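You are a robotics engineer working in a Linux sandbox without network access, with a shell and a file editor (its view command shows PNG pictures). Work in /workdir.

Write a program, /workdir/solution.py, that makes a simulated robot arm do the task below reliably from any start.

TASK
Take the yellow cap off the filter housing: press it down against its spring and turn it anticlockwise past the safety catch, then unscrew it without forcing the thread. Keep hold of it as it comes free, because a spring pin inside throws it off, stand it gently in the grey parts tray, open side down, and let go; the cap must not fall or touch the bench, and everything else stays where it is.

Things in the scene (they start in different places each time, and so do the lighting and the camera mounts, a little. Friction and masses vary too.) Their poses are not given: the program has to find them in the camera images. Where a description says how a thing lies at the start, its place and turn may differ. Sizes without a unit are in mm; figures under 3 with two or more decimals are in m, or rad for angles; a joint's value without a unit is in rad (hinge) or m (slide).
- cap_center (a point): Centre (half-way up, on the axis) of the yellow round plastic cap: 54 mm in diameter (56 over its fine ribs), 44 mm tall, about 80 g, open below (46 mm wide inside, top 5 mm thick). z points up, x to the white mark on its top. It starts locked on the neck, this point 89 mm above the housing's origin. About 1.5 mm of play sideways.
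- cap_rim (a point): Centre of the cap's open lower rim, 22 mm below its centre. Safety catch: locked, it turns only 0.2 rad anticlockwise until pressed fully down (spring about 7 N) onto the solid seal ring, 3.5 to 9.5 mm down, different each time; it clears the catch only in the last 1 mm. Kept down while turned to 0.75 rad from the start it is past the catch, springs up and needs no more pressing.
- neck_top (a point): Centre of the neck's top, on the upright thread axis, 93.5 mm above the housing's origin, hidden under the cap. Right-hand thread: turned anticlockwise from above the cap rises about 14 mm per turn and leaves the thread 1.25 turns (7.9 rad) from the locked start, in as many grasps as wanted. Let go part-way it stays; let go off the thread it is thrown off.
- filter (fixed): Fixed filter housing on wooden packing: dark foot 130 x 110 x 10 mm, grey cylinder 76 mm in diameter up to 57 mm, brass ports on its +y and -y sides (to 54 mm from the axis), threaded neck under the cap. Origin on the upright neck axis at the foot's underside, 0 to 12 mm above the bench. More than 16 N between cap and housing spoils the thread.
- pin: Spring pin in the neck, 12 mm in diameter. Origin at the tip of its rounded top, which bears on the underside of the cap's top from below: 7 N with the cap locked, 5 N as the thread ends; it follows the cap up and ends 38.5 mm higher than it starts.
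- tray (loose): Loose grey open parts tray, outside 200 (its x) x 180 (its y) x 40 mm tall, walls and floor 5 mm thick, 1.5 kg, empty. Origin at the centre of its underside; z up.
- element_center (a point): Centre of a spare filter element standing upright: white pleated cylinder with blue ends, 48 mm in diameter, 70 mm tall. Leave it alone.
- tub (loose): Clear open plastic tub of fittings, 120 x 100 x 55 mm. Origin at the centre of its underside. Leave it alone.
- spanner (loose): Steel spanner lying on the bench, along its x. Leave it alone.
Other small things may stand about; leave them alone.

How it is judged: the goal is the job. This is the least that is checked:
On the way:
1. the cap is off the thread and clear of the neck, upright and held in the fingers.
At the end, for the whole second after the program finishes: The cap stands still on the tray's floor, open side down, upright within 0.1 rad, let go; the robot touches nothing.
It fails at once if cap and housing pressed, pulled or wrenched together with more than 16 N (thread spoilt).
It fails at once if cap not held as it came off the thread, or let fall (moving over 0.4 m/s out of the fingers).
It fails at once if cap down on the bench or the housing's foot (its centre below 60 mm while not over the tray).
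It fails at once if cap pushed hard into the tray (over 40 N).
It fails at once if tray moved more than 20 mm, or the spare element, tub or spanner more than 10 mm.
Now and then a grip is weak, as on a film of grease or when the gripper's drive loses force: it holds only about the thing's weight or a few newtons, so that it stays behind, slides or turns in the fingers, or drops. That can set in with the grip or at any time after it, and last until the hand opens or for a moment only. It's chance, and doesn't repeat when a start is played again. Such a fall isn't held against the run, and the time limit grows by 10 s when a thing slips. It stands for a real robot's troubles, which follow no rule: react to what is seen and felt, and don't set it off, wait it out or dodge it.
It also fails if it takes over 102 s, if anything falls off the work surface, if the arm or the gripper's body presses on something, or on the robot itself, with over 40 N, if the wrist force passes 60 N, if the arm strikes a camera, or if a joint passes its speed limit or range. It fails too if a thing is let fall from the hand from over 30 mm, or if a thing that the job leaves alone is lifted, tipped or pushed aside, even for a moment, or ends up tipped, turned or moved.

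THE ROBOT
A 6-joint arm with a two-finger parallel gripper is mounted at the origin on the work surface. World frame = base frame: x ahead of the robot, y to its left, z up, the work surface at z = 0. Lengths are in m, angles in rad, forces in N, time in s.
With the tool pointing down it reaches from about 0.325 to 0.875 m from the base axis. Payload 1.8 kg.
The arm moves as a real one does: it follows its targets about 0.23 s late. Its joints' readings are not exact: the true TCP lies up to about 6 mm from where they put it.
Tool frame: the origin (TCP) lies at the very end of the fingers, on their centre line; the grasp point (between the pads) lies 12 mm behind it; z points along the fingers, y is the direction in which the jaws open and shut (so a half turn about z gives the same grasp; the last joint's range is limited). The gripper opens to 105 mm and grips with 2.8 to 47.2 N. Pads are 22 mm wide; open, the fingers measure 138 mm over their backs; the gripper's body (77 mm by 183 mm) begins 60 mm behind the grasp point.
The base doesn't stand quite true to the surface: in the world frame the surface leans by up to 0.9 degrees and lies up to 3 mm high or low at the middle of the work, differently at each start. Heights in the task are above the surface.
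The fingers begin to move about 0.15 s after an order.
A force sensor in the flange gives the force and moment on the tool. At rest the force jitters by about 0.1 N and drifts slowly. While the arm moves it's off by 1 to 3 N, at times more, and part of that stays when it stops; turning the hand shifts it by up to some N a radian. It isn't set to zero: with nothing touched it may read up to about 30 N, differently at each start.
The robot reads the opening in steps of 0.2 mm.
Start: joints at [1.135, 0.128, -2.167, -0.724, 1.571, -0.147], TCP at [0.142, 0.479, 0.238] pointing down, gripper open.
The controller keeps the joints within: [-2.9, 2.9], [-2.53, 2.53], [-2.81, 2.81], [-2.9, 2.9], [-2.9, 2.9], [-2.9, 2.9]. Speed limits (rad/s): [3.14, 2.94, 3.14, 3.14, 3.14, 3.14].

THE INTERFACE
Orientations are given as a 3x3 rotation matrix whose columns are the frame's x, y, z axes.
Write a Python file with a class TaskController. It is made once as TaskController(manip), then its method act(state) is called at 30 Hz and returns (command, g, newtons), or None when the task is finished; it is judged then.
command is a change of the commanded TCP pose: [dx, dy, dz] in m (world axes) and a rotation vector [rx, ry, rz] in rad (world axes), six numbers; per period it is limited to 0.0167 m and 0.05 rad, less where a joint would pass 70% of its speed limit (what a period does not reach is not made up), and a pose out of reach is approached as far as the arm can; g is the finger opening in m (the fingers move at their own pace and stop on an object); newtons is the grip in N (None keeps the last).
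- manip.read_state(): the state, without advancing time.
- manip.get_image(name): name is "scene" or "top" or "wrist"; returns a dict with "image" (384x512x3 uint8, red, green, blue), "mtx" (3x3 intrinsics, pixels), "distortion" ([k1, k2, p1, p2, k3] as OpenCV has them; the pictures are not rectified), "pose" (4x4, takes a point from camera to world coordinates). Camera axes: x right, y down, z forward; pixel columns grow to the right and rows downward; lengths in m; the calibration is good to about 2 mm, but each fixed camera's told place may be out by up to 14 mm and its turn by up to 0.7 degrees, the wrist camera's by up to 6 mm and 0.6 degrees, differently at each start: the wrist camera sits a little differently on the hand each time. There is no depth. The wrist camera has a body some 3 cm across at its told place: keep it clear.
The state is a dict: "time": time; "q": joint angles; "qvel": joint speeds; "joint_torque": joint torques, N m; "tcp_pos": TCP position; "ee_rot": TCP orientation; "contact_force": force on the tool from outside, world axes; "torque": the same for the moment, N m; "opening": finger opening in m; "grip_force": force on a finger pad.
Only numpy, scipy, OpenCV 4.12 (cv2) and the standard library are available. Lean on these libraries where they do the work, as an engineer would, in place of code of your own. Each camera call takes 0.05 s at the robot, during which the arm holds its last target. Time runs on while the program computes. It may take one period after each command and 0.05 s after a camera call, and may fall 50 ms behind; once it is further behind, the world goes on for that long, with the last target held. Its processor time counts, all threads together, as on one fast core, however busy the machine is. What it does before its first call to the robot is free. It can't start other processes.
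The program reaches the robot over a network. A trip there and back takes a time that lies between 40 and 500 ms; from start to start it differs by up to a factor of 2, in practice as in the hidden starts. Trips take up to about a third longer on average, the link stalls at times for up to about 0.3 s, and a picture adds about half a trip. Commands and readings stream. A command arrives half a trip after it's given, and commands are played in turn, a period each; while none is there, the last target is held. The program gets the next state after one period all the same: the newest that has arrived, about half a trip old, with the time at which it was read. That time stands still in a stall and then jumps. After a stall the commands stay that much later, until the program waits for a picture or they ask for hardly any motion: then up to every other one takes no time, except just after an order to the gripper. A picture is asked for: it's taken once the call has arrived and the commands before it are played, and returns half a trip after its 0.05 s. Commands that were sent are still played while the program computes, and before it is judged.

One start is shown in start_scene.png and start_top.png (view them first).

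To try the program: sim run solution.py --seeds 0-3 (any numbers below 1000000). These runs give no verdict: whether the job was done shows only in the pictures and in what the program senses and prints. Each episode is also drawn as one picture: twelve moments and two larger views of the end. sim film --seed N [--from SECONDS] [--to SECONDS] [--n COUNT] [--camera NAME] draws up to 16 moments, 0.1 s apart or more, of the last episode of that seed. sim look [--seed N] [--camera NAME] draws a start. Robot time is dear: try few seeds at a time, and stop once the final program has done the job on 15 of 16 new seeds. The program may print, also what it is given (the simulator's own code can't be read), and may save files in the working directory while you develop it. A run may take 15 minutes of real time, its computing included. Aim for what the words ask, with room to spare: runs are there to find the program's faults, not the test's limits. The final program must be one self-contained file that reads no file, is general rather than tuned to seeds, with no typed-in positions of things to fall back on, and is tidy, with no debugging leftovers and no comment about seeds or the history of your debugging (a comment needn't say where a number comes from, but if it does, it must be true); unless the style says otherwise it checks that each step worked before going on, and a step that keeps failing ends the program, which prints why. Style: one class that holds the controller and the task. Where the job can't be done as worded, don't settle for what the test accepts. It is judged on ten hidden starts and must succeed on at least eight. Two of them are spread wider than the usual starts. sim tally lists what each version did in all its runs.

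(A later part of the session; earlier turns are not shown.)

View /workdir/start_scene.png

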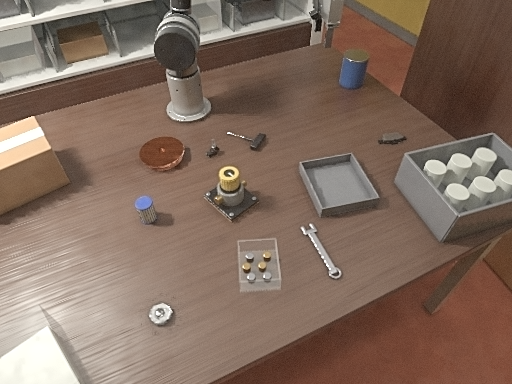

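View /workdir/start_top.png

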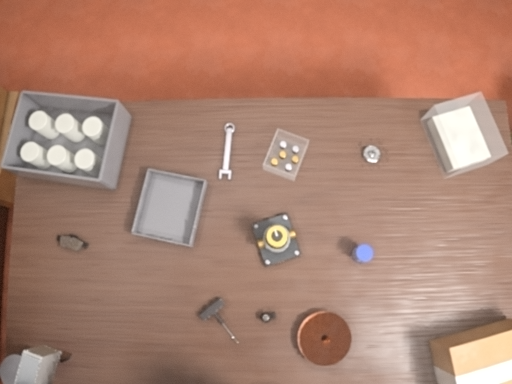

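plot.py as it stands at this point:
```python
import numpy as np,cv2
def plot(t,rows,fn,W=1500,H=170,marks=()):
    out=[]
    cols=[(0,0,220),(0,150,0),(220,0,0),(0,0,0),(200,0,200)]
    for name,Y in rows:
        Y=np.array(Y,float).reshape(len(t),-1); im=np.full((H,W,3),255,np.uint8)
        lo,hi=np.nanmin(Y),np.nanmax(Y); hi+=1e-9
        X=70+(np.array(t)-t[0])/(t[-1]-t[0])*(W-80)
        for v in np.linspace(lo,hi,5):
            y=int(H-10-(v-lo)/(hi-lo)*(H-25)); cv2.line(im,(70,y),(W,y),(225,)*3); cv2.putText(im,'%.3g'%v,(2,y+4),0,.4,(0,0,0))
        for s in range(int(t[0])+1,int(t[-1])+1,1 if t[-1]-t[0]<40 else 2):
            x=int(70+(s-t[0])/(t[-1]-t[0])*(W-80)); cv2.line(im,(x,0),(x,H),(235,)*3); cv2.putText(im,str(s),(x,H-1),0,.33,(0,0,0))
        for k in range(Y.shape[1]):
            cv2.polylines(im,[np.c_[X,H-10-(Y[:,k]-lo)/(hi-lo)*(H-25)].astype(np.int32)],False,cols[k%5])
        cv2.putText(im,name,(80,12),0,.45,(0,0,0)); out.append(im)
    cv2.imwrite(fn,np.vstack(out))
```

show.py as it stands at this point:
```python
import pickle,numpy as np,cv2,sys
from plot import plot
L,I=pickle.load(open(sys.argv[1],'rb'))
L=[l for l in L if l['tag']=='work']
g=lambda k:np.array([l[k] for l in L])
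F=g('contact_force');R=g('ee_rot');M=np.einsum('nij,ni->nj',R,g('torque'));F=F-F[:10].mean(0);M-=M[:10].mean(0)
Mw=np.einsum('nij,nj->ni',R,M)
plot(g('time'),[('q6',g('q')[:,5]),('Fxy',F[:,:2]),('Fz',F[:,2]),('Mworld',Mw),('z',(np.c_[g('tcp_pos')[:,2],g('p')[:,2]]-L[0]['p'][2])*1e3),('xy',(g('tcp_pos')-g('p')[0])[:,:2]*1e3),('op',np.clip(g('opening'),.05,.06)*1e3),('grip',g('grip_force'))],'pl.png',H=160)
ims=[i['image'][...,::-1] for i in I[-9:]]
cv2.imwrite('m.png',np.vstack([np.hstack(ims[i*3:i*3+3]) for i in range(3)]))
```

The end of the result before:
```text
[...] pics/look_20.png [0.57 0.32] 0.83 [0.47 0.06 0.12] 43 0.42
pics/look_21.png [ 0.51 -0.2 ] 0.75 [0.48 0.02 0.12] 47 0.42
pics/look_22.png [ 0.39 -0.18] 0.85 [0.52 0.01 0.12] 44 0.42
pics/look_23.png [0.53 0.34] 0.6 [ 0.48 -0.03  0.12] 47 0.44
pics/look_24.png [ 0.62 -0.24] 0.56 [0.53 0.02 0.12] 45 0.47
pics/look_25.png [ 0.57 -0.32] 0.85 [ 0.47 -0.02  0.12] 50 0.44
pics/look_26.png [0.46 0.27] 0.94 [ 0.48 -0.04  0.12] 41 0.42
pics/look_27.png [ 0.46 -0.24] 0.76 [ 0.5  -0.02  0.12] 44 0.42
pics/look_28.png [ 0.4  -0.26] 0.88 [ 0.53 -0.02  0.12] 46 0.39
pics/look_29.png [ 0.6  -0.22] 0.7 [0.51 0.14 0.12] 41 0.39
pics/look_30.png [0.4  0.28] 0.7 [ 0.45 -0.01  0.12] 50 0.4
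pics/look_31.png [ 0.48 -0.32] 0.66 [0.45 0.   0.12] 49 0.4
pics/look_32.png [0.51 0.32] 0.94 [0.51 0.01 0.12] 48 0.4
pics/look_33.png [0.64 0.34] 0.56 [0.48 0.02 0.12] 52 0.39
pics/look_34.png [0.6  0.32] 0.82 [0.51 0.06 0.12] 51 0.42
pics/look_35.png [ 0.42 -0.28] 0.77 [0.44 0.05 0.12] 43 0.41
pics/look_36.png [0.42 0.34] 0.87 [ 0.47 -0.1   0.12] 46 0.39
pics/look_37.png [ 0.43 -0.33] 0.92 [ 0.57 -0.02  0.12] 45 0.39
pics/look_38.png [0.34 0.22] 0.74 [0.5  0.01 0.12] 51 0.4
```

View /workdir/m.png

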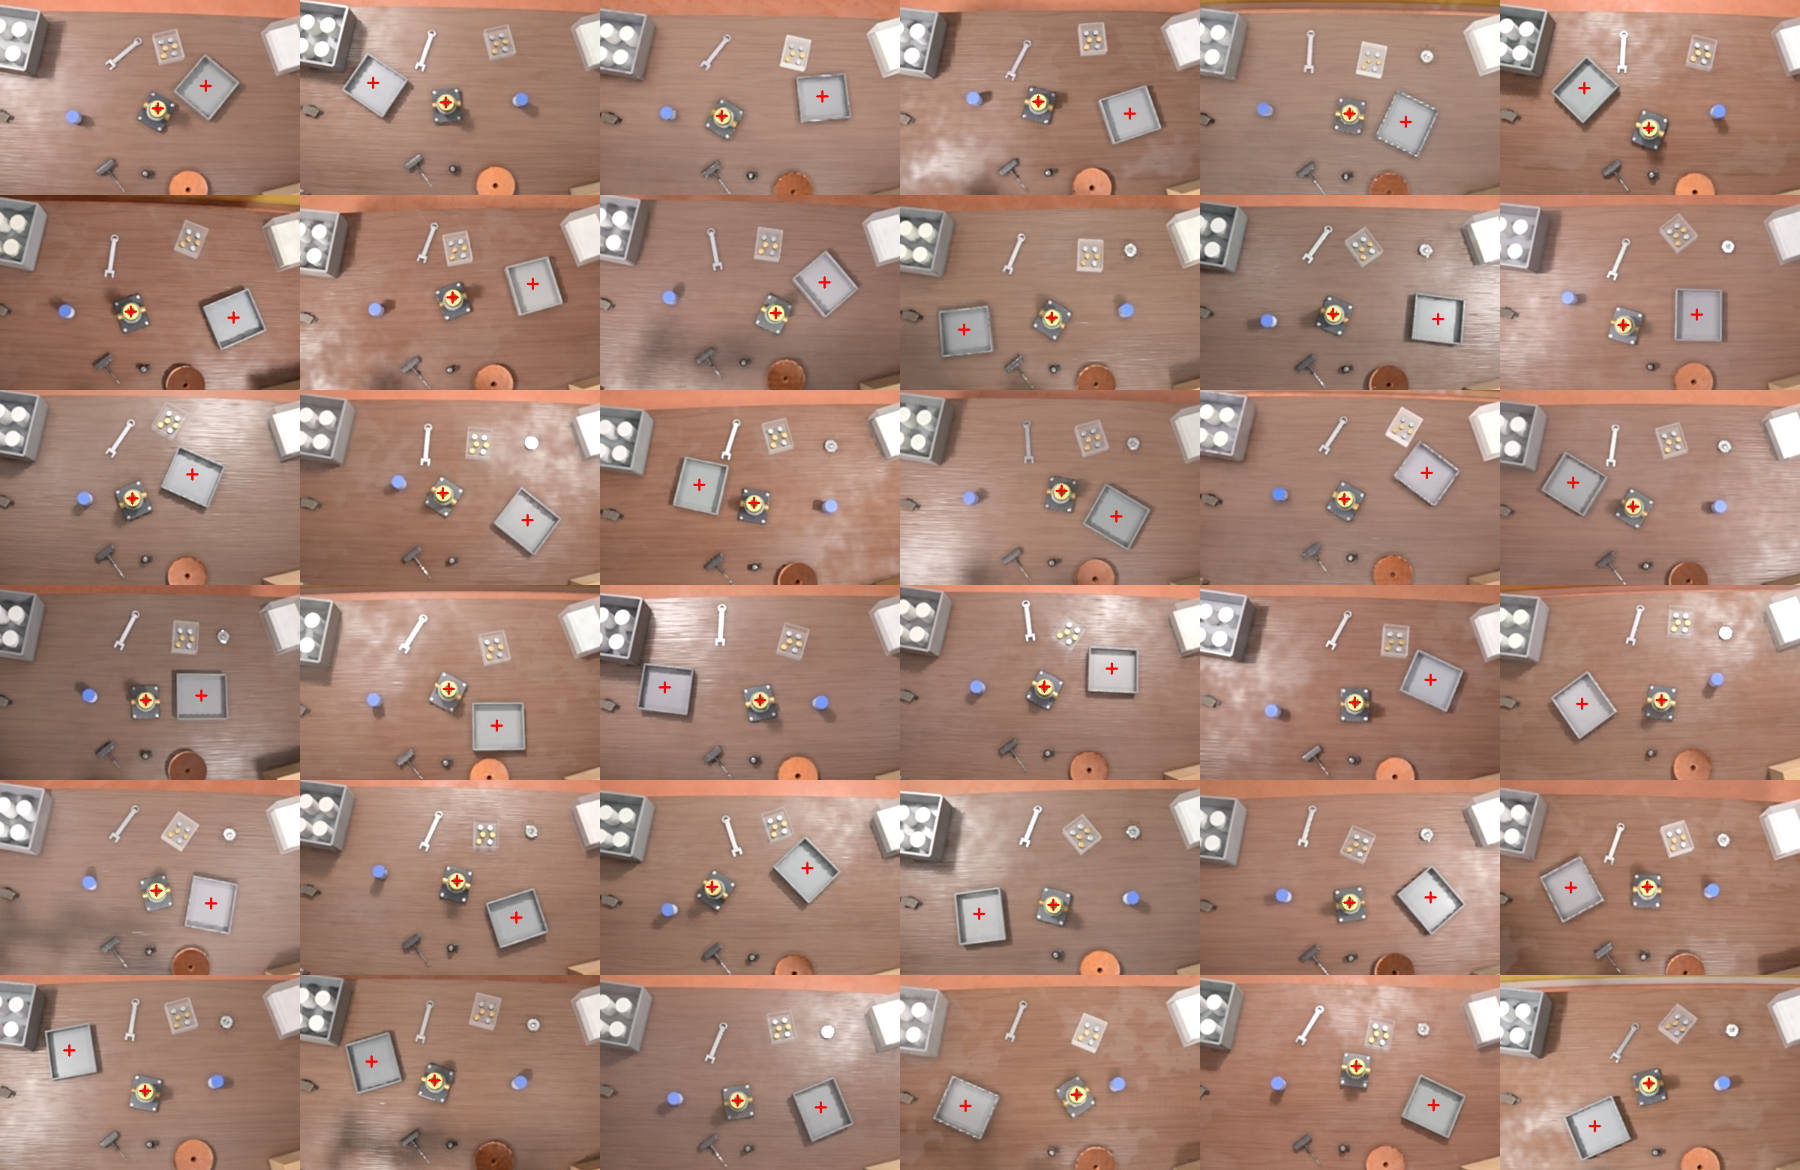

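```bash
cd /workdir; cat > logtail.py <<'E'


import pickle, os, time as _t
_Base = TaskController
class TaskController(_Base):
    def __init__(s, m):
        s.log=[]; s.ims=[]; s.msgs=[]; super().__init__(m)
    def _picture(s, c):
        p=super()._picture(c); s.ims.append(dict(p,st=s.state,name=c)); return p
    def act(s, st):
        try: r=super().act(st)
        except Exception:
            import traceback; traceback.print_exc(); r=None
        g=s.steps; names=[]
        while g is not None and hasattr(g,'gi_code'): names.append(g.gi_code.co_name); g=g.gi_yieldfrom
        gap=np.nan
        if s.flank_at_turn_zero is not None: gap=s.flank_at_turn_zero+s.LEAD*s._turn_read()-st['tcp_pos'][2]
        s.log.append(dict(st,p=s.pos.copy(),h=s.heading,pitch=s.pitch,names=names,felt=s._felt(1),gap=gap,axis=s.axis,N=s.grip))
        if len(s.log)%30==0 and 0: pass
        if r is None:
            fn='data/r_%d.pkl'%int(abs(s.log[0]['contact_force'][0])*1e4)
            pickle.dump((s.log,s.ims),open(fn,'wb')); print(fn,'trip %.2f'%s.trip)
            on=[l for l in s.log if ('_unscrew' in l['names'] or '_lift_off' in l['names']) and l['opening']<.058]
            if on:
                f=np.array([l['felt'] for l in on]); print('neck: Fz %.1f..%.1f lateral %.1f Mz %.2f'%(f[:,0].min(),f[:,0].max(),np.hypot(f[:,1],f[:,2]).max()/.17,abs(f[:,3]).max()))
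        return r
E
cat > dev.sh <<'E'
cat solution.py logtail.py > dev.py; sim run dev.py --seeds $1
E
cat > show.py <<'E'
import pickle,numpy as np,cv2,sys
from plot import plot
L,I=pickle.load(open(sys.argv[1],'rb'))
last=None
for l in L:
    n=[x for x in l['names'][1:3] if x not in('_hold','_step','_rise')]
    if n!=last: print('%.1f'%l['time'],*n,end=' | ')
    last=n
t0,t1=(float(sys.argv[2]),float(sys.argv[3])) if len(sys.argv)>2 else (11,200)
L=[l for l in L if t0<l['time']<t1 and l['axis'] is not None]
g=lambda k:np.array([l[k] for l in L])
F=g('felt');cl=np.where(g('opening')<.058,1,np.nan)
plot(g('time'),[('q6',g('q')[:,5]),('Fz',F[:,0]),('lat',F[:,1:3]/.17),('Mz',F[:,3]),('z',np.clip(np.c_[g('tcp_pos')[:,2],g('p')[:,2]]*1e3,0,125)),('gap',np.nan_to_num(np.clip(g('gap')*1e3*cl,-1,3))),('xy',np.clip((g('tcp_pos')[:,:2]-g('axis'))*1e3,-3,3)),('tilt',np.c_[g('ee_rot')[:,:2,2]*1e3]),('grip',g('grip_force'))],'pl.png',H=150)
ims=[i['image'][...,::-1] for i in I[-12:]];ims+=[ims[0]*0]*(12-len(ims))
cv2.imwrite('m.png',cv2.resize(np.vstack([np.hstack(ims[i*4:i*4+4]) for i in range(3)]),None,fx=.75,fy=.75))
E
sh dev.sh 4; python3 show.py $(ls -t data/r_*|head -1)
```

View /workdir/pl.png

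View /workdir/m.png

```text
seed 4: stopped at 3.97 s: the program stopped with an error, or used up its computing time (3.97 s, 0.32 s of it while the program computed)
  peaks (forces smoothed over 0.04 s; joint_speed as a share of its limit): {'wrist_N': 1.03, 'joint_speed': 0.59}
  printed:
    Traceback (most recent call last):
      File "/workdir/dev.py", line 598, in act
        s.log.append(dict(st,p=s.pos.copy(),h=s.heading,pitch=s.pitch,names=names,felt=s._felt(1),gap=gap,axis=s.axis,N=s.grip))
                                                                                       ~~~~~~~^^^
      File "/workdir/dev.py", line 436, in _felt
        samples = np.array([self.history[-i] for i in range(1, count + 1)])
                            ~~~~~~~~~~~~^^^^
    IndexError: deque index out of range
seed 4 drawn, picture: /workdir/pics/film_6_4.png
1 run
ls: cannot access 'data/r_*': No such file or directory
Traceback (most recent call last):
  File "/workdir/show.py", line 3, in <module>
    L,I=pickle.load(open(sys.argv[1],'rb'))
                         ~~~~~~~~^^^
IndexError: list index out of range
```

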